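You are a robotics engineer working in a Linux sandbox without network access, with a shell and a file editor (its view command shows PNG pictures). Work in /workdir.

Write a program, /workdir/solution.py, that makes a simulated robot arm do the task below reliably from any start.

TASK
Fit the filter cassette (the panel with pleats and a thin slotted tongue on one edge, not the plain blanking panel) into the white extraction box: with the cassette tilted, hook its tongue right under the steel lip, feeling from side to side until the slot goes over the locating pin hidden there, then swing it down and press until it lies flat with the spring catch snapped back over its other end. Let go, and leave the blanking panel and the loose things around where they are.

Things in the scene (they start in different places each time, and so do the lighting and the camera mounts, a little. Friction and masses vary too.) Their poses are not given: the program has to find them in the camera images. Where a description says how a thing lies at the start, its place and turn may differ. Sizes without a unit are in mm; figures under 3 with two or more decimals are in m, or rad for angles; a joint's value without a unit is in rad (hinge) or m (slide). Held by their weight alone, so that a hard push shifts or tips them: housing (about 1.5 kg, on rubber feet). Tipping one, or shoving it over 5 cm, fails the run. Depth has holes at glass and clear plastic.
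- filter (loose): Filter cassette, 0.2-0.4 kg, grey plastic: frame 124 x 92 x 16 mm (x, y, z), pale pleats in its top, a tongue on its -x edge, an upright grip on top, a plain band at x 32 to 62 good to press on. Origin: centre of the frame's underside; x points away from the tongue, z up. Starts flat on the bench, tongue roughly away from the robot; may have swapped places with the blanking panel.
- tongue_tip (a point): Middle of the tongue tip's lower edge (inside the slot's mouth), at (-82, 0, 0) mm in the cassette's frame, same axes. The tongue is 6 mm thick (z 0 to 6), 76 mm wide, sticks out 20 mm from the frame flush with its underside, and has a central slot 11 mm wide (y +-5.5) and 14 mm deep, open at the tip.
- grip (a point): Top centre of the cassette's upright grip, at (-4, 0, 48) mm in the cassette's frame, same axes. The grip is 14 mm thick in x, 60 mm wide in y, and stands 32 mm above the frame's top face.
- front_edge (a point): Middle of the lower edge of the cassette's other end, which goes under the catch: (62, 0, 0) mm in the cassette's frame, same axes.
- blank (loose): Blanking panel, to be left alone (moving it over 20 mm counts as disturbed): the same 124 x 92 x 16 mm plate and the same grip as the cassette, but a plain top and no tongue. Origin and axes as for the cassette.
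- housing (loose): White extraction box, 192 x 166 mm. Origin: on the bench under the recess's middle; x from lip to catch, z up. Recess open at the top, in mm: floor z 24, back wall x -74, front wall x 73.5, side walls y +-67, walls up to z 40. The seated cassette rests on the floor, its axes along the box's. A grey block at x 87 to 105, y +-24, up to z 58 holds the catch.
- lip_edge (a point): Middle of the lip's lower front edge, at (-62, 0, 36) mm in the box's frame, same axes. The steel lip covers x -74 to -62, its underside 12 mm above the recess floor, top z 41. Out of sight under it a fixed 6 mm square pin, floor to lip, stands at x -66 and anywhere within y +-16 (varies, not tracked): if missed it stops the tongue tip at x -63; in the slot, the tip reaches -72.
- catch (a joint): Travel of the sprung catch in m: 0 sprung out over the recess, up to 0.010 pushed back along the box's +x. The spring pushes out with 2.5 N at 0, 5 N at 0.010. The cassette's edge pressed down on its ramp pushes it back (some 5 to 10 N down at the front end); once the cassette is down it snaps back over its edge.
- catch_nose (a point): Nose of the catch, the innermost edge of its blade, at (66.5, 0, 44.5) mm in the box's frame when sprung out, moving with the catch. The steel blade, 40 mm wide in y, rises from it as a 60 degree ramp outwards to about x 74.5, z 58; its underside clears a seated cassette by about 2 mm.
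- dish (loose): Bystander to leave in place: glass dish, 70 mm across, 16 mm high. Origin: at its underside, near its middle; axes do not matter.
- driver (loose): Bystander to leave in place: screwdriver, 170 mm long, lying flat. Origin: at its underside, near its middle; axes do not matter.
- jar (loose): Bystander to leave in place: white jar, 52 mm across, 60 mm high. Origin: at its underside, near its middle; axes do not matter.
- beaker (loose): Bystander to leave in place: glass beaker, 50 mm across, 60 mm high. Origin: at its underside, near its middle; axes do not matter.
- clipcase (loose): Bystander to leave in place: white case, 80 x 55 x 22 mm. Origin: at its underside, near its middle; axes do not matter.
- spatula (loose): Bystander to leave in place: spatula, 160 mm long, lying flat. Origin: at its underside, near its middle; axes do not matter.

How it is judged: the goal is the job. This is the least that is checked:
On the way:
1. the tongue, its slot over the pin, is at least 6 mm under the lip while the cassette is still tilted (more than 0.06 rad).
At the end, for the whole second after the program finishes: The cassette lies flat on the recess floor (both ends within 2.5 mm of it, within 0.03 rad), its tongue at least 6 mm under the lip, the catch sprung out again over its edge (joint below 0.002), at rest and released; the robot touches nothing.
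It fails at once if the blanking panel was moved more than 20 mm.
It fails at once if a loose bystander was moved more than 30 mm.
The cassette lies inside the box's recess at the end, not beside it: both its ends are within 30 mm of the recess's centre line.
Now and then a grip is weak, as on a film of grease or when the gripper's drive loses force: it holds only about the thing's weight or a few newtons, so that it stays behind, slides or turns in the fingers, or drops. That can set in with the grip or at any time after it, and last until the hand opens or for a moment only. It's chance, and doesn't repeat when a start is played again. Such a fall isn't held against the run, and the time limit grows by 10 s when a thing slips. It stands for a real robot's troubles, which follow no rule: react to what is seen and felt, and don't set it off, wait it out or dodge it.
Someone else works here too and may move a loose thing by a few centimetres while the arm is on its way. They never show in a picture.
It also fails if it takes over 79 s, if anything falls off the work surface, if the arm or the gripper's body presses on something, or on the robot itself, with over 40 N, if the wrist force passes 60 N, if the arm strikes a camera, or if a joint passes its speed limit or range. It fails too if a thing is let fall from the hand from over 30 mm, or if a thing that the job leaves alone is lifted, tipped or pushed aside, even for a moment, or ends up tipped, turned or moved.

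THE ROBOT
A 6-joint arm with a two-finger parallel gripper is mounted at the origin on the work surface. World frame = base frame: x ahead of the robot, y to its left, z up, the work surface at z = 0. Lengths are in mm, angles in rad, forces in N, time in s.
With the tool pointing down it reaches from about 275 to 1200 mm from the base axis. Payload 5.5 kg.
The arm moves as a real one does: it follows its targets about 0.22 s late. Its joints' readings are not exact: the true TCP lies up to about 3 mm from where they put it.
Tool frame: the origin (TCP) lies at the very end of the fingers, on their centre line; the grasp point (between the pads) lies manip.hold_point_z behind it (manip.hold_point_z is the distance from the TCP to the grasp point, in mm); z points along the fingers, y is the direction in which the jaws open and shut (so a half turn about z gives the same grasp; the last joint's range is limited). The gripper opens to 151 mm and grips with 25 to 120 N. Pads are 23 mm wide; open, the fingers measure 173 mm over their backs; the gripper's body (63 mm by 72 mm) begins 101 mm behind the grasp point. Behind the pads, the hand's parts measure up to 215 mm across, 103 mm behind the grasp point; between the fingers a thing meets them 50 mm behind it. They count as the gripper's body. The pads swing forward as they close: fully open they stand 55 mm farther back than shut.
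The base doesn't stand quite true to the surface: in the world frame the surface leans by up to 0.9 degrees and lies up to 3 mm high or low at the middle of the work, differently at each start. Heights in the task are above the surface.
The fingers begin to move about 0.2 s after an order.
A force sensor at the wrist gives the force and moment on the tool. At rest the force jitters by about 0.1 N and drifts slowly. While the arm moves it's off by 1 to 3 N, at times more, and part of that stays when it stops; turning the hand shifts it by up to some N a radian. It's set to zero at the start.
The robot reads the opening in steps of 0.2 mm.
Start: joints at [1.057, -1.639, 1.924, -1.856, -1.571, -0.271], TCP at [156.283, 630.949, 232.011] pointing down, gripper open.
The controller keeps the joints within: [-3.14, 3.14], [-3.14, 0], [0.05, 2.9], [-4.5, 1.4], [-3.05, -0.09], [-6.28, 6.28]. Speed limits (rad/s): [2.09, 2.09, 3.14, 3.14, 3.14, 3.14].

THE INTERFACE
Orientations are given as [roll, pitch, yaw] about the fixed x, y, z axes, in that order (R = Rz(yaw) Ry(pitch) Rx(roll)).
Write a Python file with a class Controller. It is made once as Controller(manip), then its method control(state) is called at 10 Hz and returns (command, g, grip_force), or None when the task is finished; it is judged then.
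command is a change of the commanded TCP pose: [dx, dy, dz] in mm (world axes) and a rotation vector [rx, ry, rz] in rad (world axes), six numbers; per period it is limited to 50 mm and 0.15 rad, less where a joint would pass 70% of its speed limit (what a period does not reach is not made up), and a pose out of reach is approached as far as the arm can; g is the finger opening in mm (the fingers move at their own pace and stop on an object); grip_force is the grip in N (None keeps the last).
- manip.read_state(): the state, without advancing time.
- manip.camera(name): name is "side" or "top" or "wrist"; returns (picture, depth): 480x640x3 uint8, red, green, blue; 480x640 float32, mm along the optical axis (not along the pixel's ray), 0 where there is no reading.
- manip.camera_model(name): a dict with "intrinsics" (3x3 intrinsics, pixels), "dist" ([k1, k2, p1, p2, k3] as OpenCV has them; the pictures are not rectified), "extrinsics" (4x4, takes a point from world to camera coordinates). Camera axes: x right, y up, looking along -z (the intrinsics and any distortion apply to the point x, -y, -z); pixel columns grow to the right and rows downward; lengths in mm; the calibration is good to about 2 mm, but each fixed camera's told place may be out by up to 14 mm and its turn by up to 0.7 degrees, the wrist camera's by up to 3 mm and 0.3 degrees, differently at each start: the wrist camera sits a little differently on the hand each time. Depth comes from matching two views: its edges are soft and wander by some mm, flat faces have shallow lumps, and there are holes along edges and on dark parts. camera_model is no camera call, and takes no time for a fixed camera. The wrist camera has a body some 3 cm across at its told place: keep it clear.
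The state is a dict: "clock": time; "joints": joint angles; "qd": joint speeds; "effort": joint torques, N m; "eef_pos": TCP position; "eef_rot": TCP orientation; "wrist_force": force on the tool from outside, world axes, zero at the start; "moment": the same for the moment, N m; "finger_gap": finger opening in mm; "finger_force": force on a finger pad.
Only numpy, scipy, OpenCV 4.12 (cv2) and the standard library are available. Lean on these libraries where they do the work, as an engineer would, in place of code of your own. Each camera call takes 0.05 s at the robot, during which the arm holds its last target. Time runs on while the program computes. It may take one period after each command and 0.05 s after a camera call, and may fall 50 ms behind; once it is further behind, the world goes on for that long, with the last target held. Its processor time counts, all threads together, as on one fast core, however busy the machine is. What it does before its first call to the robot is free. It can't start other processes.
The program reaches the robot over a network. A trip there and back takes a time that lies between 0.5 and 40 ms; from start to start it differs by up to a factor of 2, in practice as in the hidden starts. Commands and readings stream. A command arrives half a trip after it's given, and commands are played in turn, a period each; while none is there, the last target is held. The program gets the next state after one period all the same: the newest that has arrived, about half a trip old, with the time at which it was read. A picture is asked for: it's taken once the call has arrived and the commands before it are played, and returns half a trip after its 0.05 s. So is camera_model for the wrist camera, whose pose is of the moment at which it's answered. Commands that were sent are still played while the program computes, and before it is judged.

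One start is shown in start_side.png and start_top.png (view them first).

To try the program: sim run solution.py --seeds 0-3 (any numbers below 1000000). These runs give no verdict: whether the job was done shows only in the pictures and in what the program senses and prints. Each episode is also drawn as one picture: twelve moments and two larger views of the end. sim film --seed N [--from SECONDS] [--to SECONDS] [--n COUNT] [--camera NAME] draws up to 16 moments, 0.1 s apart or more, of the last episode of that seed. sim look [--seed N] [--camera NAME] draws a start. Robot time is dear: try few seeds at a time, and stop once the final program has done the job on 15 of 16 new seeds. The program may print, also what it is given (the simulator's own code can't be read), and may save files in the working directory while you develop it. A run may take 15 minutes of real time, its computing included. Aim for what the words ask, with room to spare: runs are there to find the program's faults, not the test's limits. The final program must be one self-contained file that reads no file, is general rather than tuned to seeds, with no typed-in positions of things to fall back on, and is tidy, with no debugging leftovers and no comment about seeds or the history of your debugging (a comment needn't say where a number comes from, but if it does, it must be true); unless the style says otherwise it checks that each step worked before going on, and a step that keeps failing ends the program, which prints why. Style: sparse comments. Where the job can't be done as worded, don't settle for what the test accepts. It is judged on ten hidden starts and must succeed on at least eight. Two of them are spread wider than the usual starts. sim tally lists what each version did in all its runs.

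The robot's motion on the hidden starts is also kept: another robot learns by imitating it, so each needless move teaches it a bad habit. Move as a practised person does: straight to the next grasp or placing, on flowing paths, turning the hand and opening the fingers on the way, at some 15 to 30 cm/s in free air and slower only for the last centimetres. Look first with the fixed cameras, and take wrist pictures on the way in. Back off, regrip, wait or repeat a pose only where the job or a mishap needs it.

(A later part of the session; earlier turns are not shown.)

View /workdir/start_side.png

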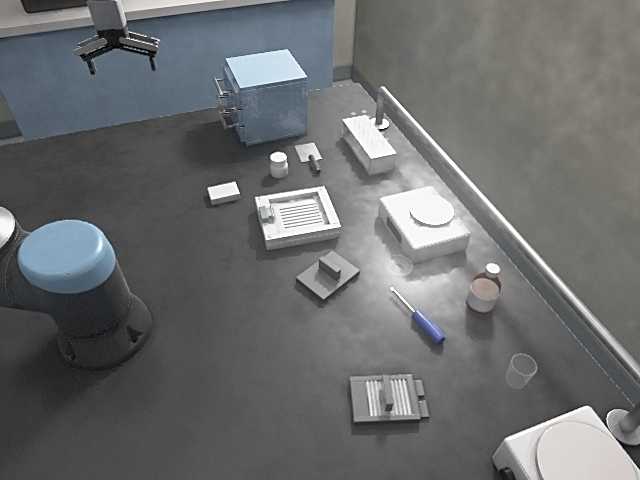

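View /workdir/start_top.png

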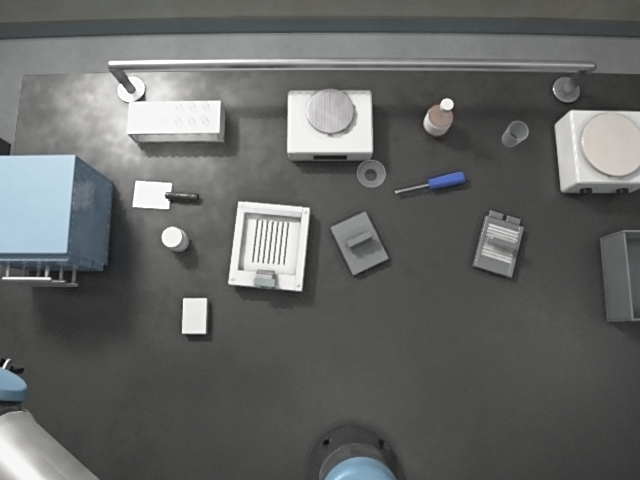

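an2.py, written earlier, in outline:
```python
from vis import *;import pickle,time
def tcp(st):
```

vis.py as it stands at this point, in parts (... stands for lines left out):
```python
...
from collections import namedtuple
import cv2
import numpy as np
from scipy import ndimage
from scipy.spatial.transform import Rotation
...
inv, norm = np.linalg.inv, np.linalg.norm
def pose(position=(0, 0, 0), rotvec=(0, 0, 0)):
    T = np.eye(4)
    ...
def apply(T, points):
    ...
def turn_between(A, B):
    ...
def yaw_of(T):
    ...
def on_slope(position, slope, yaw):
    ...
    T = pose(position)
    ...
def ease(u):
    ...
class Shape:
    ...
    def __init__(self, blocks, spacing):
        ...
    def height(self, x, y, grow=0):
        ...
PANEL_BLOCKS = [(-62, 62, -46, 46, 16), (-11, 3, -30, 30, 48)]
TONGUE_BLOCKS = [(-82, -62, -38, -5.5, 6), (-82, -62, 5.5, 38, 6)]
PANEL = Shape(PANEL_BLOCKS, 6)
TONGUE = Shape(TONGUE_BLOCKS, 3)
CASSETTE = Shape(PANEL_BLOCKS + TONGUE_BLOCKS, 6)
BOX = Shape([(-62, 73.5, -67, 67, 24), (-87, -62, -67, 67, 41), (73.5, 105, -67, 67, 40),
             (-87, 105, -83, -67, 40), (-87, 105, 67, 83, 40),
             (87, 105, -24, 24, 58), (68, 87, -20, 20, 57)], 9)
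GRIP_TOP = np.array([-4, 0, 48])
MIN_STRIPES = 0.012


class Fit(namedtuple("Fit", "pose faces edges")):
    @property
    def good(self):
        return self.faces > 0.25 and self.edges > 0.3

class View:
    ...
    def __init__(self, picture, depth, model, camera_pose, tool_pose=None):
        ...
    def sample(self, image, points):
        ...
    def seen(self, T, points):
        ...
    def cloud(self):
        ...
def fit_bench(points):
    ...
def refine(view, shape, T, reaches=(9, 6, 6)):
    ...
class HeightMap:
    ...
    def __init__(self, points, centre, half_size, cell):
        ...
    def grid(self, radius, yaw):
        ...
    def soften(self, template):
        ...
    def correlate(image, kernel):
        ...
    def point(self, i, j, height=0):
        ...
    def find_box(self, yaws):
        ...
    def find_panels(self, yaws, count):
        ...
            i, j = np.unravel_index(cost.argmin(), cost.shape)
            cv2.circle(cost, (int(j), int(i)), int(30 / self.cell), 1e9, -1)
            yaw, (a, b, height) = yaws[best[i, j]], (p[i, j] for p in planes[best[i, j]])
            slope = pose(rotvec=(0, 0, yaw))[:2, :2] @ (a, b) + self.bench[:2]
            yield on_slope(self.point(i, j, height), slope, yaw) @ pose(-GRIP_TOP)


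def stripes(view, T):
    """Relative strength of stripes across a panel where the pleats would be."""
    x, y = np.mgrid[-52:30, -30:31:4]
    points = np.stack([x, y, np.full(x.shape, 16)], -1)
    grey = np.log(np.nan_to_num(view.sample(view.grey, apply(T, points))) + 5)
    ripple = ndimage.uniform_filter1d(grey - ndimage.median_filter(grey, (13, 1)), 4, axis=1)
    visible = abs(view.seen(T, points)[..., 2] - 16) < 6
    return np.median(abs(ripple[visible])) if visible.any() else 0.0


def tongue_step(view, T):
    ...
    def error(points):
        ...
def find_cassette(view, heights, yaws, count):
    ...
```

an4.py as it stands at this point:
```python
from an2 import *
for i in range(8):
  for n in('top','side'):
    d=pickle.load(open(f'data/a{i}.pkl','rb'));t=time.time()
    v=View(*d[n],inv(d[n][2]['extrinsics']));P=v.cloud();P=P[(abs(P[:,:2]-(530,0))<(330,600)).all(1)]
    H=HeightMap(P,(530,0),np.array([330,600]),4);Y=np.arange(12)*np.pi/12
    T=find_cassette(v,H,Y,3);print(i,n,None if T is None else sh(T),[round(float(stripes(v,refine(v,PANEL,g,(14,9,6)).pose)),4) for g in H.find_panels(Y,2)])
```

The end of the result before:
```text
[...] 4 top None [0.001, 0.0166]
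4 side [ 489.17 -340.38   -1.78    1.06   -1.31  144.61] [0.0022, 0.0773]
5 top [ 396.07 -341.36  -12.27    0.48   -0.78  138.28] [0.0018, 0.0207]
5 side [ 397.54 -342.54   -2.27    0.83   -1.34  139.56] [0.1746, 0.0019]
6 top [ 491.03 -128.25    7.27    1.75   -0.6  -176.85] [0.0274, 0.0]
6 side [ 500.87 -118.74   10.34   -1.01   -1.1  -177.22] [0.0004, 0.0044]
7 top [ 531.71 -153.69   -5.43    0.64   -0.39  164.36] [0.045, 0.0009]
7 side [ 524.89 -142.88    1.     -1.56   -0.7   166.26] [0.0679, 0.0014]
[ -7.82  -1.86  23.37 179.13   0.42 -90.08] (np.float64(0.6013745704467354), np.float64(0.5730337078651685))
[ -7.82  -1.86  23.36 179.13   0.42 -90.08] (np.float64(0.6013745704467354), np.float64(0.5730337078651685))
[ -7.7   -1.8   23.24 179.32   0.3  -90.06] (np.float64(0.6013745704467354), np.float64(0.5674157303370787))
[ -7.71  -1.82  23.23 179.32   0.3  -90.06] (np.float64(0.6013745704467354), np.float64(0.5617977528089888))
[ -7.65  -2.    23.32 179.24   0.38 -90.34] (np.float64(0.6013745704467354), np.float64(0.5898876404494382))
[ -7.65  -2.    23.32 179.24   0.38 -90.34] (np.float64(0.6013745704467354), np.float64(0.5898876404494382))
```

```bash
cd /workdir; python3 - <<'E'
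s=open('vis.py').read()
s=s.replace("grey - ndimage.median_filter(grey, (13, 1)), 4, axis=1)","grey - ndimage.gaussian_filter1d(grey, 3, axis=0), 3, axis=1)")
s=s.replace("visible = abs(view.seen(T, points)[..., 2] - 16) < 6","visible = (abs(view.seen(T, points)[..., 2] - 16) < 6) & (abs(x - GRIP_TOP[0]) > 17)")
s=s.replace("np.median(abs(ripple[visible]))","np.mean(abs(ripple[visible]))")
open('vis.py','w').write(s)
E
cat > an4.py <<'E'
from an2 import *
def pale(view,T):
    x,y,z=PANEL.faces.T
    g=view.sample(view.grey,apply(T,PANEL.faces));top=(abs(view.seen(T,PANEL.faces)[:,2]-16)<6)&(z==16)
    a,b=g[top&(abs(y)<33)&(x>-52)&(x<28)],g[top&((x>34)|(abs(y)>40))]
    return np.percentile(a,90)/np.percentile(b,60)
for i in range(8):
  for n in('top','side'):
    d=pickle.load(open(f'data/a{i}.pkl','rb'));t=time.time()
    v=View(*d[n],inv(d[n][2]['extrinsics']));P=v.cloud();P=P[(abs(P[:,:2]-(530,0))<(330,600)).all(1)]
    H=HeightMap(P,(530,0),np.array([330,600]),4);Y=np.arange(12)*np.pi/12
    o=[]
    for g in H.find_panels(Y,2):
        ht=pose(GRIP_TOP,(0,0,np.pi))@pose(-GRIP_TOP)
        fs=[refine(v,CASSETTE,T,(14,9,6,6)) for T in(g,g@ht)];sc=[f.faces+f.edges+.03*tongue_step(v,f.pose) for f in fs]
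        f=fs[np.argmax(sc)];o.append((stripes(v,f.pose)*100,pale(v,f.pose),tongue_step(v,f.pose),abs(sc[0]-sc[1]),sh(f.pose)[5]))
    print(i,n,*np.array(sorted(o)[::-1]))
E
python3 an4.py
```

```text
0 top [   3.86    1.53    1.96    0.43 -165.76] [  0.85   1.06   2.09   0.06 165.  ]
0 side [  1.32   1.04   0.     0.01 -15.11] [  0.7    1.04   1.2    0.22 164.38]
1 top [   2.65    1.25    2.07    0.51 -143.22] [   0.7     0.95    1.7     0.3  -168.  ]
1 side [  1.99   1.04   0.     0.   -19.08] [  1.98   1.03   0.     0.03 -14.22]
2 top [   3.51    1.3     3.67    0.43 -171.62] [  0.82   1.02   1.31   0.14 161.95]
2 side [  1.41   1.08   0.     0.03 -44.72] [  0.45   0.93   0.31   0.12 162.09]
3 top [   7.77    1.42    1.55    0.32 -148.69] [  0.56   0.99   1.75   0.26 154.74]
3 side [  1.2    0.94   0.     0.01 165.07] [  0.46   1.     0.49   0.23 153.08]
4 top [  2.41   1.31   0.93   0.05 -35.68] [  1.09   0.97   3.75   0.37 172.96]
4 side [  6.83   1.3    4.01   0.62 144.61] [  1.37   0.98   0.91   0.12 177.03]
5 top [  3.3    1.37   2.89   0.24 138.28] [   0.37    1.06    1.61    0.11 -174.5 ]
5 side [ 14.21   1.35   2.31   0.49 139.56] [   0.52    1.04   -3.3     0.02 -174.92]
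6 top [   5.19    1.27    2.16    0.44 -176.85] [  0.85   0.97  -0.79   0.05 164.25]
6 side [  1.1    1.     0.44   0.04 153.06] [  0.76   0.98  -0.33   0.19 163.32]
7 top [  4.94   1.43   2.32   0.23 164.36] [  1.08   1.07   1.85   0.1  161.34]
7 side [  6.31   1.4    4.51   0.65 166.26] [  0.99   1.07  -0.43   0.02 160.35]
```

```bash
cd /workdir; python3 - <<'E'
s=open('vis.py').read()
s=s[:s.index("def stripes")].replace("MIN_STRIPES = 0.012\n","")
s+='''def pleatedness(view, T):
    """How striped and pale a panel's top is where the pleats would be."""
    x, y = np.mgrid[-52:58, -30:31:4]
    points = np.stack([x, y, np.full(x.shape, 16)], -1)
    grey = np.log(np.nan_to_num(view.sample(view.grey, apply(T, points))) + 5)
    ripple = ndimage.uniform_filter1d(grey - ndimage.gaussian_filter1d(grey, 3, axis=0), 3, axis=1)
    visible = (abs(view.seen(T, points)[..., 2] - 16) < 6) & (abs(x - GRIP_TOP[0]) > 17)
    pleats, band = visible & (x < 30), visible & (x > 35)
    if not pleats.any():
        return 0.0
    paleness = np.percentile(grey[pleats], 90) - np.percentile(grey[band], 70) if band.any() else 0
    return abs(ripple[pleats]).mean() + 0.15 * max(paleness, 0)


def find_cassette(view, heights, yaws, count, turns=(0, np.pi)):
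    """Pose of the most pleated panel among the likeliest grips, or None."""
    best, found = 0.03, None
    for guess in heights.find_panels(yaws, count):
        fits = [refine(view, CASSETTE, guess @ pose(GRIP_TOP, (0, 0, turn)) @ pose(-GRIP_TOP),
                       (14, 9, 6, 6)) for turn in turns]
        fit = max(fits, key=lambda f: f.faces + f.edges)
        pleats = pleatedness(view, fit.pose)
        if fit.good and pleats > best:
            best, found = pleats, fit.pose
    return found


PERIOD = 0.1
EXPOSURE = 0.05
SPEED, ACCELERATION, TURN_RATE = 290, 600, 1.0
OPEN, GRIP_FORCE = 52, 80
WORK_CENTRE, WORK_HALF_SIZE = np.array([530, 0]), np.array([330, 600])
ALL_YAWS = np.arange(36) * np.pi / 18
AWAY_YAWS = ALL_YAWS[9:27]
UP = np.array([0., 0, 1])
CARRY_HEIGHT = 130

# The tool in the cassette's frame, the jaws across the grip's thickness.
GRASP = pose((-4, 0, 22), np.pi * np.array([1, -1, 0]) / np.sqrt(2))
TIP, FRONT = np.array([-82, 0, 0]), np.array([62, 0, 0])

# Places of the tongue's tip in the box's frame.
TILT = 0.29
FLOOR_Z, SLIDE_Z = 24, 25.4
CLEAR_X, PIN_X, HOOKED_X, SEATED_X = -56, -63 + 6 * np.sin(TILT), -71.3, -72.3
SEARCH_Y = 18.5


class Mishap(Exception):
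    """A step went wrong and may be tried again."""


class Slipped(Mishap):
    """The cassette is still between the fingers, but is not held fast."""


class Dropped(Mishap):
    """The fingers are empty."""


class Failure(Exception):
    """The job cannot go on."""


def plan(start, goal, vias, speed_in, speed_out, top_speed, turning):
    """Poses, one a period, along a polyline with rounded corners."""
    corners = np.array([start[:3, 3], *vias, goal[:3, 3]])
    marks = np.r_[0, np.cumsum(norm(np.diff(corners, axis=0), axis=1) + 1e-3)]
    u = np.linspace(0, 1, 200)
    path = np.column_stack([np.interp(u * marks[-1], marks, axis) for axis in corners.T])
    n = int(np.clip(len(u) * 70 / marks[-1], 1, 40))
    path = np.pad(path, ((n, n), (0, 0)), "reflect", reflect_type="odd")
    path = ndimage.uniform_filter1d(path, 2 * n + 1, axis=0)[n:-n]
    turn = turn_between(start, goal)
    share = ease((u - turning[0]) / (turning[1] - turning[0]))
    steps = np.maximum(norm(np.diff(path, axis=0), axis=1),
                       np.diff(share) * norm(turn) * top_speed / TURN_RATE) + 1e-6
    s = np.r_[0, np.cumsum(steps)]
    v = np.sqrt(np.minimum(speed_in ** 2 + 2 * ACCELERATION * s,
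                           speed_out ** 2 + ACCELERATION * (s[-1] - s))).clip(max=top_speed)
    t = np.r_[0, np.cumsum(2 * steps / (v[1:] + v[:-1]))]
    ticks = np.linspace(0, t[-1], max(2, round(t[-1] / PERIOD) + 1))[1:]
    rows = np.column_stack([np.interp(ticks, t, column) for column in (*path.T, share)])
    return [pose(row[:3], row[3] * turn) @ pose(-start[:3, 3]) @ start for row in rows]


def tool_pose(state):
    return pose(state["eef_pos"], Rotation.from_euler("xyz", state["eef_rot"]).as_rotvec())


def mismatch(A, B):
    """The farthest that a corner of a cassette-sized plate moves between two poses."""
    corners = [(x, y, 0) for x in (-82, 62) for y in (-46, 46)]
    return norm(apply(A, corners) - apply(B, corners), axis=1).max()


class Controller:
    def __init__(self, manip):
        self.manip = manip
        self.job = self.run()
        self.opening, self.speed = OPEN, 0.0
        self.box = self.cassette = None
        self.held = None  # the cassette in the tool's frame while gripped
        self.held_seen = False

    def control(self, state):
        self.state = state
        try:
            return next(self.job, None)
        except Failure as why:
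            print(f"Giving up: {why}")
            return None

    # Moving and feeling

    def step(self, target):
        shift = target[:3, 3] - self.target[:3, 3]
        command = np.r_[shift, turn_between(self.target, target)]
        self.target, self.speed = target, norm(shift) / PERIOD
        yield command, self.opening, GRIP_FORCE
        if self.held is not None:
            if self.state["finger_gap"] < 4:
                self.held = None
                raise Dropped("the cassette left the fingers")
            self.cassette = tool_pose(self.state) @ self.held

    def glide(self, goal, vias=(), speed=SPEED, speed_out=0, turning=(0, 0.9), guard=20):
        before = self.state["wrist_force"]
        for target in plan(self.target, goal, vias, self.speed, speed_out, speed, turning):
            yield from self.step(target)
            force = self.state["wrist_force"]
            if min(norm(force), norm(force - before)) > guard:
                yield from self.step(pose(2 * UP) @ tool_pose(self.state))
                self.speed = 0.0
                raise Mishap("met something on the way")

    def hold_still(self, periods):
        for _ in range(periods):
            yield from self.step(self.target)

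    def wrench(self):
        """Force and moment at the wrist, in the box's axes."""
        return np.array([self.state["wrist_force"], self.state["moment"]]) @ self.box[:3, :3]

    def placing(self, tip, tilt=TILT):
        """The tool pose that puts the tongue's tip at a place in the box's frame."""
        return self.box @ pose(tip, (0, -tilt, 0)) @ pose(-TIP) @ inv(self.held)

    def in_box(self, point):
        return apply(inv(self.box) @ self.cassette, point)

    def tilt(self):
        return np.arcsin((inv(self.box) @ self.cassette)[2, 0])

    def in_recess(self):
        (x, y, z), front = self.in_box(TIP), self.in_box(FRONT)
        return -77 < x < -48 and abs(y) < 22 and z < FLOOR_Z + 7 and abs(front[1] - y) < 25

    def hooked(self):
        return self.in_recess() and self.in_box(TIP)[0] < HOOKED_X + 2

    # Looking

    def look(self):
        """A wrist view, placed where the hand was when the exposure began."""
        before = self.manip.read_state()
        picture, depth = self.manip.camera("wrist")
        self.state = after = self.manip.read_state()
        A, B = tool_pose(before), tool_pose(after)
        u = 1 - EXPOSURE / max(after["clock"] - before["clock"], EXPOSURE)
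        tool = pose(rotvec=u * turn_between(A, B)) @ A
        tool[:3, 3] = (1 - u) * A[:3, 3] + u * B[:3, 3]
        return View(picture, depth, self.wrist_model, tool @ self.wrist_mount, tool)

    def overview(self):
        model = self.manip.camera_model("top")
        view = View(*self.manip.camera("top"), model, inv(model["extrinsics"]))
        points = view.cloud()
        points = points[(abs(points[:, :2] - WORK_CENTRE) < WORK_HALF_SIZE).all(1)]
        return view, HeightMap(points, WORK_CENTRE, WORK_HALF_SIZE, 4)

    def survey(self):
        for _ in range(3):
            view, heights = self.overview()
            box = refine(view, BOX, heights.find_box(ALL_YAWS), (14, 9, 9))
            cassette = find_cassette(view, heights, AWAY_YAWS, 3, turns=(0,))
            if box.good and cassette is not None:
                self.box, self.cassette = (pose((*T[:2, 3], 0), (0, 0, yaw_of(T)))
                                           for T in (box.pose, cassette))
                return
        raise Failure("cannot find the box and the cassette")

    def see_cassette(self, view):
        """Find the free cassette near where it should be, or else farther out."""
        points, centre = view.cloud(), self.cassette[:3, 3]
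        for half_size, yaws, count in ((85, [yaw_of(self.cassette)], 1), (190, AWAY_YAWS, 4)):
            found = find_cassette(view, HeightMap(points, centre, half_size, 3), yaws, count)
            if found is not None:
                self.cassette = found
                return True
        return False

    def see_box(self, view):
        """Update the box's pose; gives how far it was from where it should be."""
        fit = refine(view, BOX, self.box)
        if not fit.good or mismatch(fit.pose, self.box) > 4:
            points = view.cloud()
            local = apply(inv(self.cassette), points)
            points = points[(CASSETTE.height(*local.T[:2], grow=5) == 0) | (local[:, 2] < -5)]
            heights = HeightMap(points, self.box[:3, 3], 200, 5)
            guess = heights.find_box(yaw_of(self.box) + np.linspace(-0.36, 0.36, 7))
            fit = max(fit, refine(view, BOX, guess, (14, 9, 6, 6)), key=lambda f: f.faces + f.edges)
        if not fit.good:
            raise Mishap("cannot make out the box")
        moved, self.box = mismatch(fit.pose, self.box), fit.pose
        return moved

    def see_held(self, view):
        """Measure the cassette in the hand once, and from then on check that it stays so."""
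        fit = refine(view, CASSETTE, view.tool @ self.held)
        if not fit.good or mismatch(fit.pose, view.tool @ self.held) > 6:
            guesses = [view.tool @ pose((0, 0, down), (0, roll, 0)) @ self.held
                       for down in (0, 12) for roll in (-0.3, 0, 0.3)]
            fit = max((refine(view, CASSETTE, T, (20, 14, 9, 6, 6)) for T in guesses),
                      key=lambda f: f.faces + f.edges)
        if not fit.good:
            raise Slipped("cannot make out the cassette in the hand")
        held, self.cassette = inv(view.tool) @ fit.pose, fit.pose
        slipped = mismatch(held, self.held) > (2 if self.held_seen else 12)
        if slipped or not self.held_seen:
            self.held, self.held_seen = held, True
        if slipped:
            raise Slipped("the cassette moved in the fingers")

    def see_both(self):
        view = self.look()
        self.see_held(view)
        return self.see_box(view)

    def latched(self, view):
        """Whether the cassette is seen flat and hooked, with the catch's nose out over it."""
        self.see_box(view)
        fit = refine(view, CASSETTE, self.cassette)
        if not fit.good:
            return False
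        self.cassette = fit.pose
        x, y = np.mgrid[60:80:0.5, -14:15:4]
        seen = view.seen(self.box, np.stack([x, y, np.full(x.shape, 45)], -1))
        nose = x[np.argmax(np.median(np.nan_to_num(seen[..., 2]), axis=1) > 44.5), 0]
        flat = max(self.in_box(TIP)[2], self.in_box(FRONT)[2]) < FLOOR_Z + 2
        return flat and self.hooked() and 63 < nose < 69.5

    # The job

    def pick(self):
        self.opening = OPEN
        above = apply(self.cassette @ GRASP, (0, 0, 0)) + 135 * UP
        vias = [above] if norm((above - self.target[:3, 3])[:2]) > 100 else []
        clearance = apply(inv(self.cassette), self.target[:3, 3])[2] - GRASP[2, 3]
        for height, tolerance in ((75, 45), (36, 8)):
            for _ in range(3 if clearance > height or vias else 0):
                expected = self.cassette
                yield from self.glide(expected @ pose(height * UP) @ GRASP, vias,
                                      speed_out=height + 40)
                vias = []
                if not self.see_cassette(self.look()):
                    raise Mishap("the cassette is not where it was")
                if mismatch(expected, self.cassette) < tolerance:
                    break
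        yield from self.glide(self.cassette @ GRASP, speed=90, guard=12)
        self.opening = 0
        for _ in range(12):
            yield from self.step(self.target)
            if self.state["finger_gap"] < 15:
                break
        if not 4 < self.state["finger_gap"] < 18:
            raise Dropped("the fingers missed the grip")
        self.held, self.held_seen = inv(GRASP), False

    def carry(self):
        """Bring the cassette, tilted, down into the recess with its tongue short of the lip."""
        goal = self.placing((-48, 0, 72))
        ends = [T[:3, 3] for T in (self.target, goal)]
        level = max(self.box[2, 3] + CARRY_HEIGHT, min(ends[0][2] + 60, CARRY_HEIGHT + 30))
        far = norm((ends[1] - ends[0])[:2]) > 25
        vias = [np.r_[end[:2], level] for end in ends] if far else []
        yield from self.glide(goal, vias, speed_out=90, turning=(0.15, 0.9))
        self.see_both()
        for _ in range(3):
            yield from self.glide(self.placing((-52, 0, 48)), speed=110, speed_out=45)
            if self.see_both() < 5:
                break
        yield from self.glide(self.placing((CLEAR_X, 0, SLIDE_Z + 1)), speed=50, guard=6)

    def hook(self):
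        """Lean the tongue on the pin, slide it along until the slot takes the pin, push it home."""
        if self.see_both() > 4 and not self.in_recess():
            raise Mishap("the box has moved")
        x, y, _ = self.in_box(TIP)
        tip = np.array([min(x, PIN_X + 2), np.clip(y, -SEARCH_Y, SEARCH_Y), SLIDE_Z])
        yield from self.glide(self.placing(tip), speed=20, guard=10)
        yield from self.step(self.target)
        zero = self.wrench()
        direction, torques, reversals = 0, [], 0
        for tick in range(1, 160):
            force, moment = self.wrench() - zero
            x = self.in_box(TIP)[0]
            tip[2] += 0.05 * (force[2] - np.clip(force[2], -1.5, 1.5))
            if x < PIN_X - 3:
                if tip[0] <= HOOKED_X or (force[0] > 4 and x < HOOKED_X + 1.5):
                    return tip
                tip[0] = max(HOOKED_X, tip[0] - np.clip(0.3 * (5 - force[0]), -0.5, 1.5))
                tip[1] += 0.1 * (force[1] - np.clip(force[1], -0.7, 0.7))
            elif force[0] < 1:
                tip[0] -= 0.4
            else:
                tip[0] -= 0.03 * (3.5 - force[0])
                if not direction:
                    # The moment about the tongue's tip tells on which side the pin bears.
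                    normal = self.box[:3, :3].T @ self.cassette[:3, 2]
                    torques.append(moment @ normal - (TIP[0] - GRASP[0, 3]) * force[1])
                    if len(torques) == 4:
                        direction = -1 if sum(torques) > 0 else 1
                elif direction * tip[1] >= SEARCH_Y:
                    direction, reversals = -direction, reversals + 1
                tip[1] = np.clip(tip[1] + direction, -SEARCH_Y, SEARCH_Y)
            if reversals > 2 or norm(force) > 15:
                break
            yield from self.step(self.placing(tip))
            if tick % 12 == 0:
                self.see_held(self.look())
        raise Mishap("the slot did not find the pin")

    def swing(self, tip):
        """Turn the cassette down about its tongue, past the catch, and press it on the floor."""
        zero = self.wrench()[0]
        start, end = np.array(tip), np.array([SEATED_X, tip[1], FLOOR_Z + 0.3])
        give = np.zeros(3)
        for u in ease(np.linspace(0, 1, 19)[1:]):
            force = self.wrench()[0] - zero
            if norm(force) > 32:
                raise Mishap("the cassette jams on its way down")
            give[1] += 0.05 * (force[1] - np.clip(force[1], -1.5, 1.5))
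            yield from self.step(self.placing(start + u * (end - start) + give, TILT * (1 - u)))
        for depth in np.arange(0.2, 5, 0.25):
            if self.wrench()[0, 2] - zero[2] > 12:
                break
            yield from self.step(self.placing(end + give - depth * UP, -0.003 * min(depth, 3)))
        yield from self.step(self.target)

    def let_go(self, opening=OPEN):
        self.held, self.opening = None, opening
        for _ in range(10):
            yield from self.step(self.target)
            if self.state["finger_gap"] > 20:
                return

    def withdraw(self):
        yield from self.let_go()
        yield from self.glide(self.target @ pose(-70 * UP), speed=200)
        return self.latched(self.look())

    def back_out(self):
        _, y, _ = self.in_box(TIP)
        if self.in_recess():
            yield from self.glide(self.placing((self.in_box(TIP)[0], y, SLIDE_Z)), speed=40, guard=30)
            yield from self.glide(self.placing((CLEAR_X, y, SLIDE_Z)), speed=40, guard=30)

    def recover(self, mishap):
        if isinstance(mishap, Slipped):
            self.slips += 1
        if self.held is not None and not isinstance(mishap, Slipped):
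            yield from self.back_out()
        if self.held is None:
            yield from self.search()

    def search(self):
        """Find the cassette again, from where the hand is or else from higher up."""
        self.opening = OPEN
        x, y, _ = self.cassette[:3, 3]
        frame = pose((x, y, 0), (0, 0, yaw_of(self.cassette)))
        for offset in ((0, 0, 110), (0, 80, 200)):
            yield from self.glide(frame @ pose(offset) @ GRASP)
            if self.see_cassette(self.look()):
                return
        raise Failure("cannot find the cassette lying grip up")

    def attempt(self):
        if self.held is None:
            yield from self.pick()
        if not self.in_recess():
            yield from self.carry()
        tip = yield from self.hook()
        yield from self.swing(tip)
        if not (yield from self.withdraw()):
            raise Mishap("the cassette is not latched")

    def run(self):
        self.target, self.slips = tool_pose(self.state), 0
        self.wrist_model = self.manip.camera_model("wrist")
        self.wrist_mount = inv(self.target) @ inv(self.wrist_model["extrinsics"])
        self.survey()
        mishap = None
        for _ in range(3):
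            try:
                if mishap:
                    yield from self.recover(mishap)
                yield from self.attempt()
                print("The cassette is fitted and latched.")
                return
            except Mishap as why:
                print(f"{self.state['clock']:.1f} s: {why}")
                mishap = why
                if "latched" in str(why):
                    break
        raise Failure(mishap)
'''
open('solution.py','w').write(s)
E
cat > dbg_tail.py <<'E'

import pickle, sys
np.set_printoptions(precision=2,suppress=True,linewidth=200)
def sh(T): return np.r_[T[:3,3],Rotation.from_matrix(T[:3,:3]).as_euler('xyz',degrees=True)]
Base=Controller
class Controller(Base):
    def __init__(s,m):
        super().__init__(m);s.log=[];s.views=[]
    def where(s):
        g=s.job;n=[]
        while g is not None and hasattr(g,'gi_code'): n.append(g.gi_code.co_name);g=g.gi_yieldfrom
        return '/'.join(x for x in n if x not in('run','attempt','step'))
    def control(s,st):
        try: r=super().control(st)
        except Exception:
            import traceback;traceback.print_exc(file=sys.stdout);r=None
        w=s.where()
        s.log.append(dict(st=st,w=w,target=s.target,box=s.box,held=s.held,cas=s.cassette))
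        if r is None:
            k=int(abs(s.log[0]['box'][0,3])*1000) if s.box is not None else 0
            pickle.dump((s.log,s.views),open(f'/workdir/data/r_{k}.pkl','wb'))
            print('log',k,'end tip',s.in_box(TIP),'front',s.in_box(FRONT),'t',st['clock'])
        else: r=s.inject(r,w,st)
        return r
    def inject(s,r,w,st): return r
    def look(s):
        v=super().look();s.views.append(dict(t=s.state['clock'],v=v.__dict__,box=s.box,held=s.held,cas=s.cassette));return v
E
cat > go.sh <<'E'
#!/bin/bash
# usage: go.sh seeds [extra tail]
cat solution.py dbg_tail.py $2 > dbg.py
sim run dbg.py --seeds $1 | grep -v "printed:\|drawn" | sed 's/(forces smoothed.*limit)//' | tee last.txt
awk '/^seed/{s=$2; sub(":","",s)} /^ *log /{system("mv data/r_"$2".pkl data/run"s".pkl")}' last.txt
E
chmod +x go.sh
cat > tr.py <<'E'
import sys,pickle
from solution import *
np.set_printoptions(precision=1,suppress=True,linewidth=200,floatmode='fixed')
log,views=pickle.load(open(f'data/run{sys.argv[1]}.pkl','rb'));a,b=map(float,sys.argv[2:4])
for l in log:
    st=l['st']
    if a<=st['clock']<=b:
        B=l['box'];o=[f"{st['clock']:.2f}",l['w']]
        if l['held'] is not None:
            R=inv(B)@tool_pose(st)@l['held'];o+=['cmd',apply(inv(B)@l['target']@l['held'],TIP),'act',apply(R,TIP),f'{np.arcsin(R[2,0]):.3f}']
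        else:o+=['tcp',l['target'][:3,3],st['eef_pos']]
        print(*o,'F',st['wrist_force']@B[:3,:3],f"g {st['finger_gap']:.1f} {st['finger_force']:.0f}")
E
./go.sh 1; python3 tr.py 1 3 30
```

```text
seed 1: ran (22.17 s, 0.6 s of it while the program computed)
  peaks : {'wrist_N': 20.13, 'joint_speed': 0.41}
    The cassette is fitted and latched.
    log 583760 end tip [-72.73  -3.42  22.49] front [71.27 -3.2  23.68] t 20.775
1 run
3.01 pick/glide tcp [387.0  11.0 176.7] [354.3 105.0 185.0] F [ 0.8 -0.5 -0.2] g 52.0 0
3.11 pick/glide tcp [397.2 -16.4 174.2] [364.5  77.7 182.6] F [-0.7  0.4 -0.3] g 52.0 0
3.21 pick/glide tcp [407.4 -43.8 171.8] [374.6  50.4 180.2] F [-1.1 -0.2 -1.7] g 52.0 0
3.31 pick/glide tcp [417.6 -71.3 169.3] [384.7  23.0 177.8] F [ 0.2 -1.2 -0.3] g 52.0 0
3.41 pick/glide tcp [427.8 -98.7 166.9] [394.9  -4.4 175.5] F [-1.0 -0.2  0.2] g 52.0 0
3.51 pick/glide tcp [ 438.0 -126.1  164.4] [405.0 -31.8 173.1] F [ 1.0 -0.3  0.5] g 52.0 0
3.61 pick/glide tcp [ 447.8 -152.6  161.7] [415.1 -59.2 170.8] F [-0.3 -0.6 -1.4] g 52.0 0
3.71 pick/glide tcp [ 456.3 -175.4  154.4] [425.2 -86.6 168.4] F [-0.1 -0.4 -0.2] g 52.0 0
3.81 pick/glide tcp [ 462.6 -192.4  141.4] [ 435.1 -113.9  166.0] F [-0.6  0.1  0.3] g 52.0 0
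3.91 pick/glide tcp [ 466.3 -202.3  125.4] [ 444.7 -139.9  162.2] F [0.9 0.1 0.1] g 52.0 0
4.01 pick/glide tcp [ 468.1 -207.0  110.0] [ 453.0 -163.0  155.2] F [-0.1 -0.1 -0.1] g 52.0 0
4.11 pick/glide tcp [ 468.8 -209.1   97.0] [ 459.5 -181.3  144.2] F [-1.0  0.4  0.5] g 52.0 0
4.21 pick/glide tcp [ 471.9 -216.1   84.5] [ 463.9 -194.0  130.6] F [-1.0  0.7  0.1] g 52.0 0
4.39 pick/glide tcp [ 474.8 -222.7   72.7] [ 467.6 -205.3  107.3] F [ 0.1 -0.4  0.4] g 52.0 0
4.49 pick/glide tcp [ 477.1 -228.1   63.2] [ 469.2 -209.4   98.3] F [ 0.2 -1.3  0.8] g 52.0 0
4.59 pick/glide tcp [ 478.8 -232.1   55.9] [ 471.5 -214.7   88.2] F [-0.2 -0.1  0.6] g 52.0 0
4.69 pick/glide tcp [ 478.6 -231.9   46.3] [ 473.9 -220.3   77.7] F [-1.0  0.4 -0.7] g 52.0 0
4.87 pick/glide tcp [ 478.3 -231.6   36.7] [ 477.2 -228.3   62.9] F [-0.6 -0.3 -0.2] g 52.0 0
4.97 pick/glide tcp [ 478.0 -231.4   28.2] [ 478.2 -230.5   56.5] F [-0.3  0.4  0.5] g 52.0 0
5.07 pick/glide tcp [ 477.8 -231.3   23.1] [ 478.4 -231.3   48.7] F [ 0.1 -0.1  0.3] g 52.0 0
5.17 pick/glide tcp [ 477.8 -231.2   21.4] [ 478.4 -231.5   40.2] F [-0.1 -0.2  0.1] g 52.0 0
5.27 pick tcp [ 477.8 -231.2   21.4] [ 478.1 -231.4   32.6] F [-0.3 -0.5 -0.8] g 52.0 0
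5.37 pick tcp [ 477.8 -231.2   21.4] [ 477.9 -231.3   27.1] F [-0.1 -0.3 -0.4] g 52.0 0
5.47 pick tcp [ 477.8 -231.2   21.4] [ 477.8 -231.2   23.9] F [-0.1 -0.4 -0.2] g 52.0 0
5.57 pick tcp [ 477.8 -231.2   21.4] [ 477.8 -231.2   22.5] F [-0.6 -0.6 -0.0] g 41.7 0
5.67 pick tcp [ 477.8 -231.2   21.4] [ 477.8 -231.2   21.9] F [-0.0 -0.3 -0.1] g 25.7 0
5.77 carry/glide cmd [  4.0 464.8   1.7] act [  3.7 465.0  -0.9] 0.011 F [ 5.1 -5.8 28.0] g 10.9 62
5.87 carry/glide cmd [  4.0 464.8  11.0] act [  3.2 465.4  -0.5] 0.011 F [ 1.7 -2.3 14.6] g 9.8 83
5.97 carry/glide cmd [  4.0 464.8  26.6] act [  3.8 465.0  -0.2] 0.011 F [ 0.4 -0.3 -3.7] g 9.6 81
6.07 carry/glide cmd [  4.0 464.3  48.3] act [  4.4 464.5   2.8] 0.011 F [-0.4 -0.1 -3.3] g 9.6 81
6.17 carry/glide cmd [  3.4 457.7  75.1] act [  4.4 464.5  10.8] 0.011 F [-0.4 -0.2 -4.0] g 9.6 81
6.27 carry/glide cmd [  1.5 439.0  96.8] act [  4.2 464.4  24.2] 0.011 F [-0.0 -0.0 -3.4] g 9.6 81
6.37 carry/glide cmd [ -1.9 413.1 105.1] act [  3.7 462.7  43.3] 0.011 F [ 0.5  0.7 -4.1] g 9.6 81
6.47 carry/glide cmd [ -5.7 386.1 104.9] act [  2.4 455.6  65.1] 0.012 F [ 0.2  1.6 -2.6] g 9.6 81
6.57 carry/glide cmd [ -9.7 359.7 103.5] act [  0.2 440.8  83.8] 0.016 F [ 0.8  0.8 -0.9] g 9.6 81
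6.67 carry/glide cmd [-13.8 333.9 101.8] act [ -2.8 419.6  95.3] 0.024 F [ 0.5  1.3 -0.9] g 9.6 81
6.77 carry/glide cmd [-17.8 308.6 100.0] act [ -6.1 395.2 100.3] 0.037 F [ 0.2  0.4 -1.7] g 9.6 81
6.87 carry/glide cmd [-21.6 283.7  98.1] act [ -9.8 369.7 101.7] 0.053 F [-0.7 -0.9 -2.5] g 9.6 81
6.97 carry/glide cmd [-25.0 259.0  96.2] act [-13.8 344.2 101.3] 0.073 F [ 1.5 -0.8 -1.8] g 9.6 81
7.07 carry/glide cmd [-28.1 234.4  94.3] act [-17.7 318.9 100.1] 0.095 F [-0.6  0.2 -2.7] g 9.6 81
7.17 carry/glide cmd [-30.9 209.7  92.5] act [-21.5 293.9  98.6] 0.119 F [ 0.6 -1.5 -2.9] g 9.6 81
7.27 carry/glide cmd [-33.3 184.6  90.8] act [-25.1 269.1  96.8] 0.145 F [-0.3  0.8 -3.0] g 9.6 81
7.37 carry/glide cmd [-35.5 159.1  89.4] act [-28.3 244.4  95.0] 0.170 F [ 0.8  0.2 -2.0] g 9.6 81
7.47 carry/glide cmd [-37.5 133.0  88.2] act [-31.2 219.7  93.3] 0.195 F [-1.0  0.5 -1.5] g 9.6 81
7.57 carry/glide cmd [-39.5 106.6  87.4] act [-33.7 194.7  91.7] 0.218 F [ 0.4  0.5 -3.2] g 9.6 81
7.67 carry/glide cmd [-41.3  81.9  86.9] act [-36.0 169.4  90.2] 0.239 F [-0.0  1.7 -2.9] g 9.6 81
7.77 carry/glide cmd [-43.1  59.5  86.3] act [-38.1 143.6  89.0] 0.256 F [-0.4  0.9 -1.9] g 9.6 81
7.87 carry/glide cmd [-44.7  40.0  82.7] act [-40.1 117.9  88.1] 0.270 F [-0.0 -0.7 -1.6] g 9.6 71
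7.97 carry/glide cmd [-46.1  23.6  78.4] act [-41.7  93.4  87.2] 0.280 F [-0.8 -1.3 -2.3] g 7.9 87
8.07 carry/glide cmd [-47.1  10.3  74.8] act [-43.4  70.6  85.8] 0.285 F [ 0.9 -2.0 -2.7] g 7.9 87
8.17 carry/glide cmd [-48.0   0.0  72.0] act [-44.7  50.3  83.1] 0.288 F [-0.5 -0.3 -2.8] g 7.9 87
8.27 carry/glide cmd [-38.8 -12.5  62.2] act [-31.3  15.0  75.9] 0.271 F [ 0.2 -0.7 -2.8] g 7.9 87
8.53 carry/glide cmd [-44.3  -6.9  55.9] act [-32.5 -12.4  69.3] 0.272 F [ 0.5 -1.3 -2.9] g 7.9 87
8.62 carry/glide cmd [-48.8  -2.7  51.1] act [-34.3 -14.1  67.1] 0.273 F [ 0.3 -1.4 -2.4] g 7.9 87
8.72 carry/glide cmd [-52.0   0.0  48.0] act [-37.9 -12.1  62.9] 0.277 F [-0.0 -0.5 -2.8] g 7.9 87
8.82 carry/glide cmd [-52.8  -0.6  42.6] act [-42.0  -9.3  57.6] 0.281 F [-0.5  0.5 -3.0] g 7.9 88
9.00 carry/glide cmd [-53.8  -0.4  37.5] act [-48.4  -3.5  50.5] 0.287 F [-0.4  0.4 -3.1] g 7.9 88
9.10 carry/glide cmd [-54.8  -0.3  32.4] act [-50.5  -1.9  47.5] 0.288 F [-0.2  0.3 -2.6] g 7.9 88
9.20 carry/glide cmd [-55.7  -0.1  28.0] act [-52.0  -1.1  43.5] 0.288 F [-0.5 -0.2 -2.2] g 7.9 88
9.30 carry/glide cmd [-56.0   0.0  26.4] act [-53.1  -0.7  39.0] 0.289 F [-0.4 -0.5 -2.6] g 7.9 88
9.40 hook/glide cmd [-57.9  -0.1  26.0] act [-54.1  -0.4  34.6] 0.291 F [-0.0 -0.3 -3.4] g 7.9 88
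9.58 hook/glide cmd [-59.3  -0.2  25.4] act [-55.2  -0.1  28.7] 0.292 F [ 0.0 -0.5 -2.6] g 7.9 88
9.68 hook cmd [-59.3  -0.2  25.4] act [-56.0  -0.1  27.3] 0.292 F [-0.3 -0.1 -2.7] g 7.9 88
9.78 hook cmd [-59.7  -0.2  25.4] act [-57.2  -0.1  26.3] 0.291 F [-0.1  0.1 -2.5] g 7.9 88
9.88 hook cmd [-60.1  -0.2  25.4] act [-58.2  -0.1  25.7] 0.291 F [-0.1 -0.0 -2.8] g 7.9 88
9.98 hook cmd [-60.5  -0.2  25.4] act [-58.8  -0.1  25.4] 0.291 F [-0.1 -0.2 -2.9] g 7.9 88
10.08 hook cmd [-60.9  -0.2  25.4] act [-59.3  -0.1  25.3] 0.290 F [-0.3 -0.1 -2.7] g 7.9 88
10.18 hook cmd [-61.3  -0.2  25.4] act [-59.7  -0.1  25.2] 0.290 F [-0.2 -0.2 -2.6] g 7.9 88
10.28 hook cmd [-61.7  -0.2  25.4] act [-60.2  -0.2  25.2] 0.290 F [-0.4  0.0 -2.8] g 7.9 88
10.38 hook cmd [-62.1  -0.2  25.4] act [-60.5  -0.2  25.2] 0.290 F [-0.3 -0.0 -2.7] g 7.9 88
10.48 hook cmd [-62.5  -0.2  25.4] act [-61.0  -0.2  25.2] 0.290 F [-0.3 -0.1 -2.6] g 7.9 88
10.58 hook cmd [-62.9  -0.2  25.4] act [-61.3  -0.2  25.2] 0.290 F [-0.3 -0.2 -2.8] g 7.9 88
10.68 hook cmd [-63.3  -0.2  25.4] act [-61.7  -0.2  25.2] 0.290 F [ 0.1  0.0 -2.8] g 7.9 88
10.78 hook cmd [-63.7  -0.2  25.4] act [-62.0  -0.2  25.2] 0.291 F [ 0.7 -0.4 -2.7] g 7.9 88
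10.88 hook cmd [-63.7  -0.2  25.4] act [-62.3  -0.2  25.1] 0.291 F [ 1.3 -0.1 -2.4] g 7.9 88
10.98 hook cmd [-63.8  -0.2  25.4] act [-62.6  -0.1  25.1] 0.291 F [ 2.2 -0.1 -2.3] g 7.9 88
11.16 hook cmd [-63.8  -0.2  25.4] act [-62.9  -0.1  25.0] 0.291 F [ 3.0 -0.2 -2.2] g 7.9 87
11.26 hook cmd [-63.8   0.8  25.4] act [-62.9  -0.1  25.0] 0.291 F [ 3.2 -0.1 -1.9] g 7.9 88
11.36 hook cmd [-63.8   1.8  25.4] act [-63.0  -0.1  25.0] 0.291 F [ 3.4 -0.2 -1.9] g 7.9 88
11.46 hook cmd [-63.8   2.8  25.4] act [-63.0   0.1  25.0] 0.291 F [ 3.3 -0.7 -2.2] g 7.9 87
11.56 hook cmd [-63.8   3.8  25.4] act [-63.0   0.7  24.9] 0.291 F [ 3.4 -0.8 -2.7] g 7.9 87
11.66 hook cmd [-63.8   4.8  25.4] act [-62.9   1.5  24.9] 0.292 F [ 3.8 -0.7 -2.8] g 7.9 87
11.76 hook cmd [-63.8   5.8  25.4] act [-62.9   2.4  24.9] 0.292 F [ 3.8 -1.0 -2.8] g 7.9 87
11.86 hook cmd [-63.7   6.8  25.4] act [-62.8   3.4  24.8] 0.292 F [ 4.3 -1.0 -2.7] g 7.9 87
11.96 hook cmd [-63.7   7.8  25.4] act [-62.8   4.4  24.8] 0.292 F [ 4.0 -1.0 -2.6] g 7.9 87
12.06 hook cmd [-63.7   8.8  25.4] act [-62.8   5.4  24.8] 0.292 F [ 4.1 -1.1 -2.7] g 7.9 87
12.16 hook cmd [-63.7   9.8  25.4] act [-62.8   6.4  24.8] 0.292 F [ 3.9 -1.2 -2.9] g 7.9 87
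12.26 hook cmd [-63.7  10.8  25.4] act [-62.8   7.4  24.8] 0.292 F [ 4.0 -1.4 -2.7] g 7.9 87
12.44 hook cmd [-63.6  11.8  25.4] act [-62.8   9.0  24.9] 0.292 F [ 3.8 -0.9 -2.7] g 7.9 87
12.54 hook cmd [-63.6  12.8  25.4] act [-62.8   9.7  24.9] 0.292 F [ 3.9 -1.1 -2.6] g 7.9 87
12.64 hook cmd [-63.6  13.8  25.4] act [-62.7  10.5  24.9] 0.292 F [ 3.8 -1.2 -2.6] g 7.9 87
12.74 hook cmd [-63.6  14.8  25.4] act [-62.8  11.4  24.9] 0.292 F [ 3.9 -0.9 -2.5] g 7.9 87
12.84 hook cmd [-63.6  15.8  25.4] act [-62.7  12.4  24.9] 0.292 F [ 3.4 -1.2 -2.8] g 7.9 87
12.94 hook cmd [-63.6  16.8  25.4] act [-62.8  13.4  24.9] 0.291 F [ 3.3 -1.2 -2.7] g 7.9 87
13.04 hook cmd [-63.6  17.8  25.4] act [-62.8  14.4  24.9] 0.291 F [ 3.5 -1.0 -2.6] g 7.9 87
13.14 hook cmd [-63.6  18.5  25.4] act [-62.8  15.4  24.9] 0.291 F [ 3.4 -1.2 -2.6] g 7.9 87
13.24 hook cmd [-63.6  17.5  25.4] act [-62.7  16.4  24.9] 0.291 F [ 3.2 -1.0 -2.8] g 7.9 87
13.34 hook cmd [-63.6  16.5  25.4] act [-62.7  17.3  24.9] 0.291 F [ 3.1 -0.9 -2.8] g 7.9 87
13.44 hook cmd [-63.6  15.5  25.4] act [-62.8  17.6  24.9] 0.291 F [ 3.3 -0.7 -2.8] g 7.9 87
13.54 hook cmd [-63.6  14.5  25.4] act [-62.7  17.3  24.9] 0.291 F [ 3.6 -0.0 -2.4] g 7.9 87
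13.72 hook cmd [-63.6  13.5  25.4] act [-62.7  16.4  24.8] 0.292 F [ 3.8  0.9 -3.0] g 7.9 87
13.82 hook cmd [-63.6  12.5  25.4] act [-62.7  15.7  24.8] 0.292 F [ 3.4  0.9 -3.1] g 7.9 87
13.92 hook cmd [-63.6  11.5  25.4] act [-62.7  14.9  24.8] 0.292 F [ 3.8  0.7 -2.9] g 7.9 87
14.02 hook cmd [-63.6  10.5  25.4] act [-62.7  14.0  24.8] 0.292 F [ 3.6  1.0 -3.0] g 7.9 87
14.12 hook cmd [-63.6   9.5  25.4] act [-62.7  13.0  24.8] 0.292 F [ 3.6  0.9 -2.9] g 7.9 87
14.22 hook cmd [-63.5   8.5  25.4] act [-62.7  12.1  24.8] 0.292 F [ 3.6  0.9 -2.8] g 7.9 87
14.32 hook cmd [-63.5   7.5  25.4] act [-62.7  11.1  24.8] 0.292 F [ 3.8  0.8 -2.8] g 7.9 87
14.42 hook cmd [-63.5   6.5  25.4] act [-62.6  10.1  24.8] 0.292 F [ 3.9  0.9 -3.0] g 7.9 87
14.52 hook cmd [-63.5   5.5  25.4] act [-62.6   9.1  24.8] 0.292 F [ 3.9  0.7 -2.9] g 7.9 87
14.62 hook cmd [-63.5   4.5  25.4] act [-62.6   8.1  24.8] 0.292 F [ 3.7  0.7 -2.9] g 7.9 87
14.72 hook cmd [-63.5   3.5  25.4] act [-62.6   7.1  24.8] 0.292 F [ 3.7  0.9 -2.8] g 7.9 87
14.82 hook cmd [-63.5   2.5  25.4] act [-62.6   6.1  24.8] 0.292 F [ 3.7  1.0 -2.9] g 7.9 87
15.00 hook cmd [-63.5   1.5  25.4] act [-62.6   4.4  24.8] 0.292 F [ 3.5  1.0 -2.7] g 7.9 87
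15.10 hook cmd [-63.5   0.5  25.4] act [-62.6   3.7  24.9] 0.292 F [ 3.6  1.2 -2.7] g 7.9 87
15.20 hook cmd [-63.5  -0.5  25.4] act [-62.6   2.9  24.9] 0.292 F [ 3.4  1.1 -3.1] g 7.9 87
15.30 hook cmd [-63.5  -1.5  25.4] act [-62.6   2.0  24.9] 0.291 F [ 3.4  0.6 -3.1] g 7.9 87
15.40 hook cmd [-63.5  -2.5  25.4] act [-62.7   1.0  24.9] 0.291 F [ 2.8  0.7 -2.8] g 7.9 87
15.50 hook cmd [-63.5  -3.5  25.4] act [-62.7   0.0  24.9] 0.291 F [ 2.5  0.6 -3.0] g 7.9 87
15.60 hook cmd [-63.9  -3.5  25.4] act [-62.9  -1.0  25.0] 0.291 F [-0.0 -0.2 -2.8] g 7.9 88
15.70 hook cmd [-64.3  -3.5  25.4] act [-63.3  -2.0  25.2] 0.290 F [-0.0  0.2 -3.0] g 7.9 88
15.80 hook cmd [-64.7  -3.5  25.4] act [-63.4  -2.8  25.2] 0.290 F [-0.1 -0.2 -3.1] g 7.9 88
15.90 hook cmd [-65.1  -3.5  25.4] act [-63.7  -3.2  25.2] 0.290 F [-0.1 -0.1 -3.1] g 7.9 88
16.00 hook cmd [-65.5  -3.5  25.4] act [-64.0  -3.3  25.2] 0.290 F [-0.1  0.1 -2.9] g 7.9 88
16.10 hook cmd [-66.9  -3.5  25.4] act [-64.4  -3.4  25.2] 0.290 F [-0.0  0.1 -2.8] g 7.9 88
16.27 hook cmd [-68.4  -3.5  25.4] act [-65.0  -3.4  25.2] 0.290 F [-0.0 -0.1 -2.8] g 7.9 88
16.38 hook cmd [-69.8  -3.5  25.4] act [-65.6  -3.4  25.2] 0.290 F [ 0.0  0.1 -2.6] g 7.9 88
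16.48 hook cmd [-71.3  -3.5  25.4] act [-66.6  -3.4  25.2] 0.290 F [ 0.1 -0.0 -3.0] g 7.9 88
16.57 hook cmd [-71.3  -3.5  25.4] act [-67.8  -3.4  25.2] 0.290 F [-0.1 -0.3 -2.9] g 7.9 88
16.68 swing cmd [-71.3  -3.5  25.4] act [-69.1  -3.4  25.2] 0.290 F [-0.0 -0.1 -2.7] g 7.9 88
16.77 swing cmd [-71.3  -3.5  25.4] act [-70.2  -3.4  25.2] 0.290 F [-0.3 -0.0 -2.8] g 7.9 88
16.88 swing cmd [-71.4  -3.5  25.3] act [-70.7  -3.4  25.2] 0.290 F [-0.2 -0.1 -2.9] g 7.9 88
16.98 swing cmd [-71.4  -3.5  25.3] act [-71.0  -3.5  25.2] 0.287 F [-0.2  0.0 -2.7] g 7.9 88
17.07 swing cmd [-71.5  -3.5  25.2] act [-71.2  -3.4  25.1] 0.280 F [-0.3  0.0 -3.0] g 7.9 88
17.18 swing cmd [-71.6  -3.5  25.1] act [-71.2  -3.4  25.1] 0.270 F [-0.5 -0.4 -2.9] g 7.9 88
17.27 swing cmd [-71.6  -3.5  25.0] act [-71.3  -3.4  25.0] 0.257 F [-0.2  0.1 -2.8] g 7.9 88
17.38 swing cmd [-71.7  -3.5  24.9] act [-71.4  -3.4  24.9] 0.240 F [-0.3  0.2 -3.1] g 7.9 88
17.48 swing cmd [-71.8  -3.5  24.9] act [-71.4  -3.4  24.8] 0.221 F [-0.6 -0.0 -2.7] g 7.9 88
17.57 swing cmd [-71.9  -3.5  24.8] act [-71.5  -3.5  24.7] 0.200 F [-0.2 -0.2 -2.8] g 7.9 88
17.68 swing cmd [-72.0  -3.5  24.7] act [-71.6  -3.5  24.6] 0.178 F [-1.0 -0.1 -2.2] g 7.9 88
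17.77 swing cmd [-72.0  -3.5  24.6] act [-72.3  -3.5  24.9] 0.153 F [-3.0 -0.1  0.2] g 7.9 88
17.88 swing cmd [-72.1  -3.5  24.5] act [-72.5  -3.5  25.0] 0.130 F [-4.0 -0.1  0.8] g 7.9 88
17.98 swing cmd [-72.2  -3.5  24.4] act [-72.4  -3.5  24.7] 0.107 F [-3.5 -0.2 -2.2] g 7.9 88
18.07 swing cmd [-72.2  -3.5  24.4] act [-72.5  -3.5  24.6] 0.084 F [-3.8 -0.6 -1.7] g 7.9 88
18.18 swing cmd [-72.3  -3.5  24.3] act [-72.5  -3.5  24.6] 0.064 F [-3.7 -0.1 -1.9] g 7.9 88
18.27 swing cmd [-72.3  -3.5  24.3] act [-72.6  -3.5  24.5] 0.045 F [-3.9 -0.3 -1.9] g 7.9 88
18.38 swing cmd [-72.3  -3.5  24.3] act [-72.6  -3.5  24.5] 0.029 F [-3.8 -0.0 -1.8] g 7.9 88
18.48 swing cmd [-72.3  -3.5  24.1] act [-72.5  -3.5  24.4] 0.017 F [-2.7 -0.1 -5.4] g 7.9 87
18.57 swing cmd [-72.3  -3.5  23.8] act [-71.9  -3.4  23.9] 0.010 F [ 0.2 -0.1 -2.8] g 7.9 87
18.68 swing cmd [-72.3  -3.5  23.6] act [-71.9  -3.4  23.9] 0.005 F [-0.2  0.1 -2.7] g 7.9 87
18.77 swing cmd [-72.3  -3.5  23.4] act [-72.0  -3.4  23.8] 0.002 F [-0.1 -0.1 -2.7] g 7.9 87
18.88 swing cmd [-72.3  -3.5  23.1] act [-72.0  -3.4  23.6] 0.000 F [-0.1  0.0 -2.5] g 7.9 87
18.98 swing cmd [-72.3  -3.5  22.9] act [-72.0  -3.4  23.4] -0.001 F [-0.2 -0.0 -2.6] g 7.9 87
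19.07 swing cmd [-72.3  -3.5  22.6] act [-72.1  -3.5  23.2] -0.002 F [-0.3 -0.0 -1.4] g 7.9 88
19.18 swing cmd [-72.3  -3.5  22.3] act [-72.2  -3.5  23.1] -0.003 F [-0.1 -0.3  0.1] g 7.9 88
19.27 swing cmd [-72.3  -3.5  22.1] act [-72.3  -3.5  23.0] -0.004 F [1.6 0.1 5.1] g 7.9 89
19.38 swing cmd [-72.3  -3.5  21.8] act [-72.5  -3.6  23.1] -0.005 F [2.5 0.6 8.8] g 7.9 89
19.48 swing cmd [-72.3  -3.5  21.8] act [-72.7  -3.6  23.1] -0.006 F [ 3.4  0.9 12.5] g 7.9 90
19.57 withdraw/let_go tcp [589.6 261.7  48.9] [590.3 261.8  50.2] F [ 4.3  1.2 16.3] g 7.9 90
19.68 withdraw/let_go tcp [589.6 261.7  48.9] [590.4 261.8  50.2] F [ 5.0  1.5 18.4] g 7.9 91
19.77 withdraw/let_go tcp [589.6 261.7  48.9] [590.5 261.8  50.2] F [ 5.1  1.6 19.1] g 7.9 91
19.88 withdraw/let_go tcp [589.6 261.7  48.9] [590.0 261.7  49.4] F [-0.2 -0.0 -0.3] g 18.2 0
19.98 withdraw/glide tcp [589.6 261.6  52.2] [589.6 261.7  49.0] F [-0.1 -0.0  0.1] g 34.2 0
20.07 withdraw/glide tcp [589.7 261.4  62.1] [589.6 261.7  49.0] F [-0.0  0.0  0.0] g 50.3 0
20.18 withdraw/glide tcp [589.9 261.1  77.9] [589.5 261.6  49.8] F [-0.0 -0.3 -0.3] g 52.0 0
20.27 withdraw/glide tcp [590.0 260.8  92.7] [589.5 261.5  53.6] F [-0.2 -0.6 -1.0] g 52.0 0
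20.38 withdraw/glide tcp [590.1 260.6 104.2] [589.5 261.4  61.8] F [-0.3  0.1 -0.6] g 52.0 0
20.48 withdraw/glide tcp [590.2 260.4 112.4] [589.9 261.2  73.8] F [-0.4  0.2 -0.6] g 52.0 0
20.57 withdraw/glide tcp [590.2 260.4 117.3] [590.2 261.0  86.6] F [0.1 0.4 0.2] g 52.0 0
20.68 withdraw/glide tcp [590.2 260.3 118.9] [590.4 260.8  98.0] F [ 0.2 -0.0  0.7] g 52.0 0
20.77  tcp [590.2 260.3 118.9] [590.5 260.6 107.0] F [-0.1 -0.2  0.5] g 52.0 0
```

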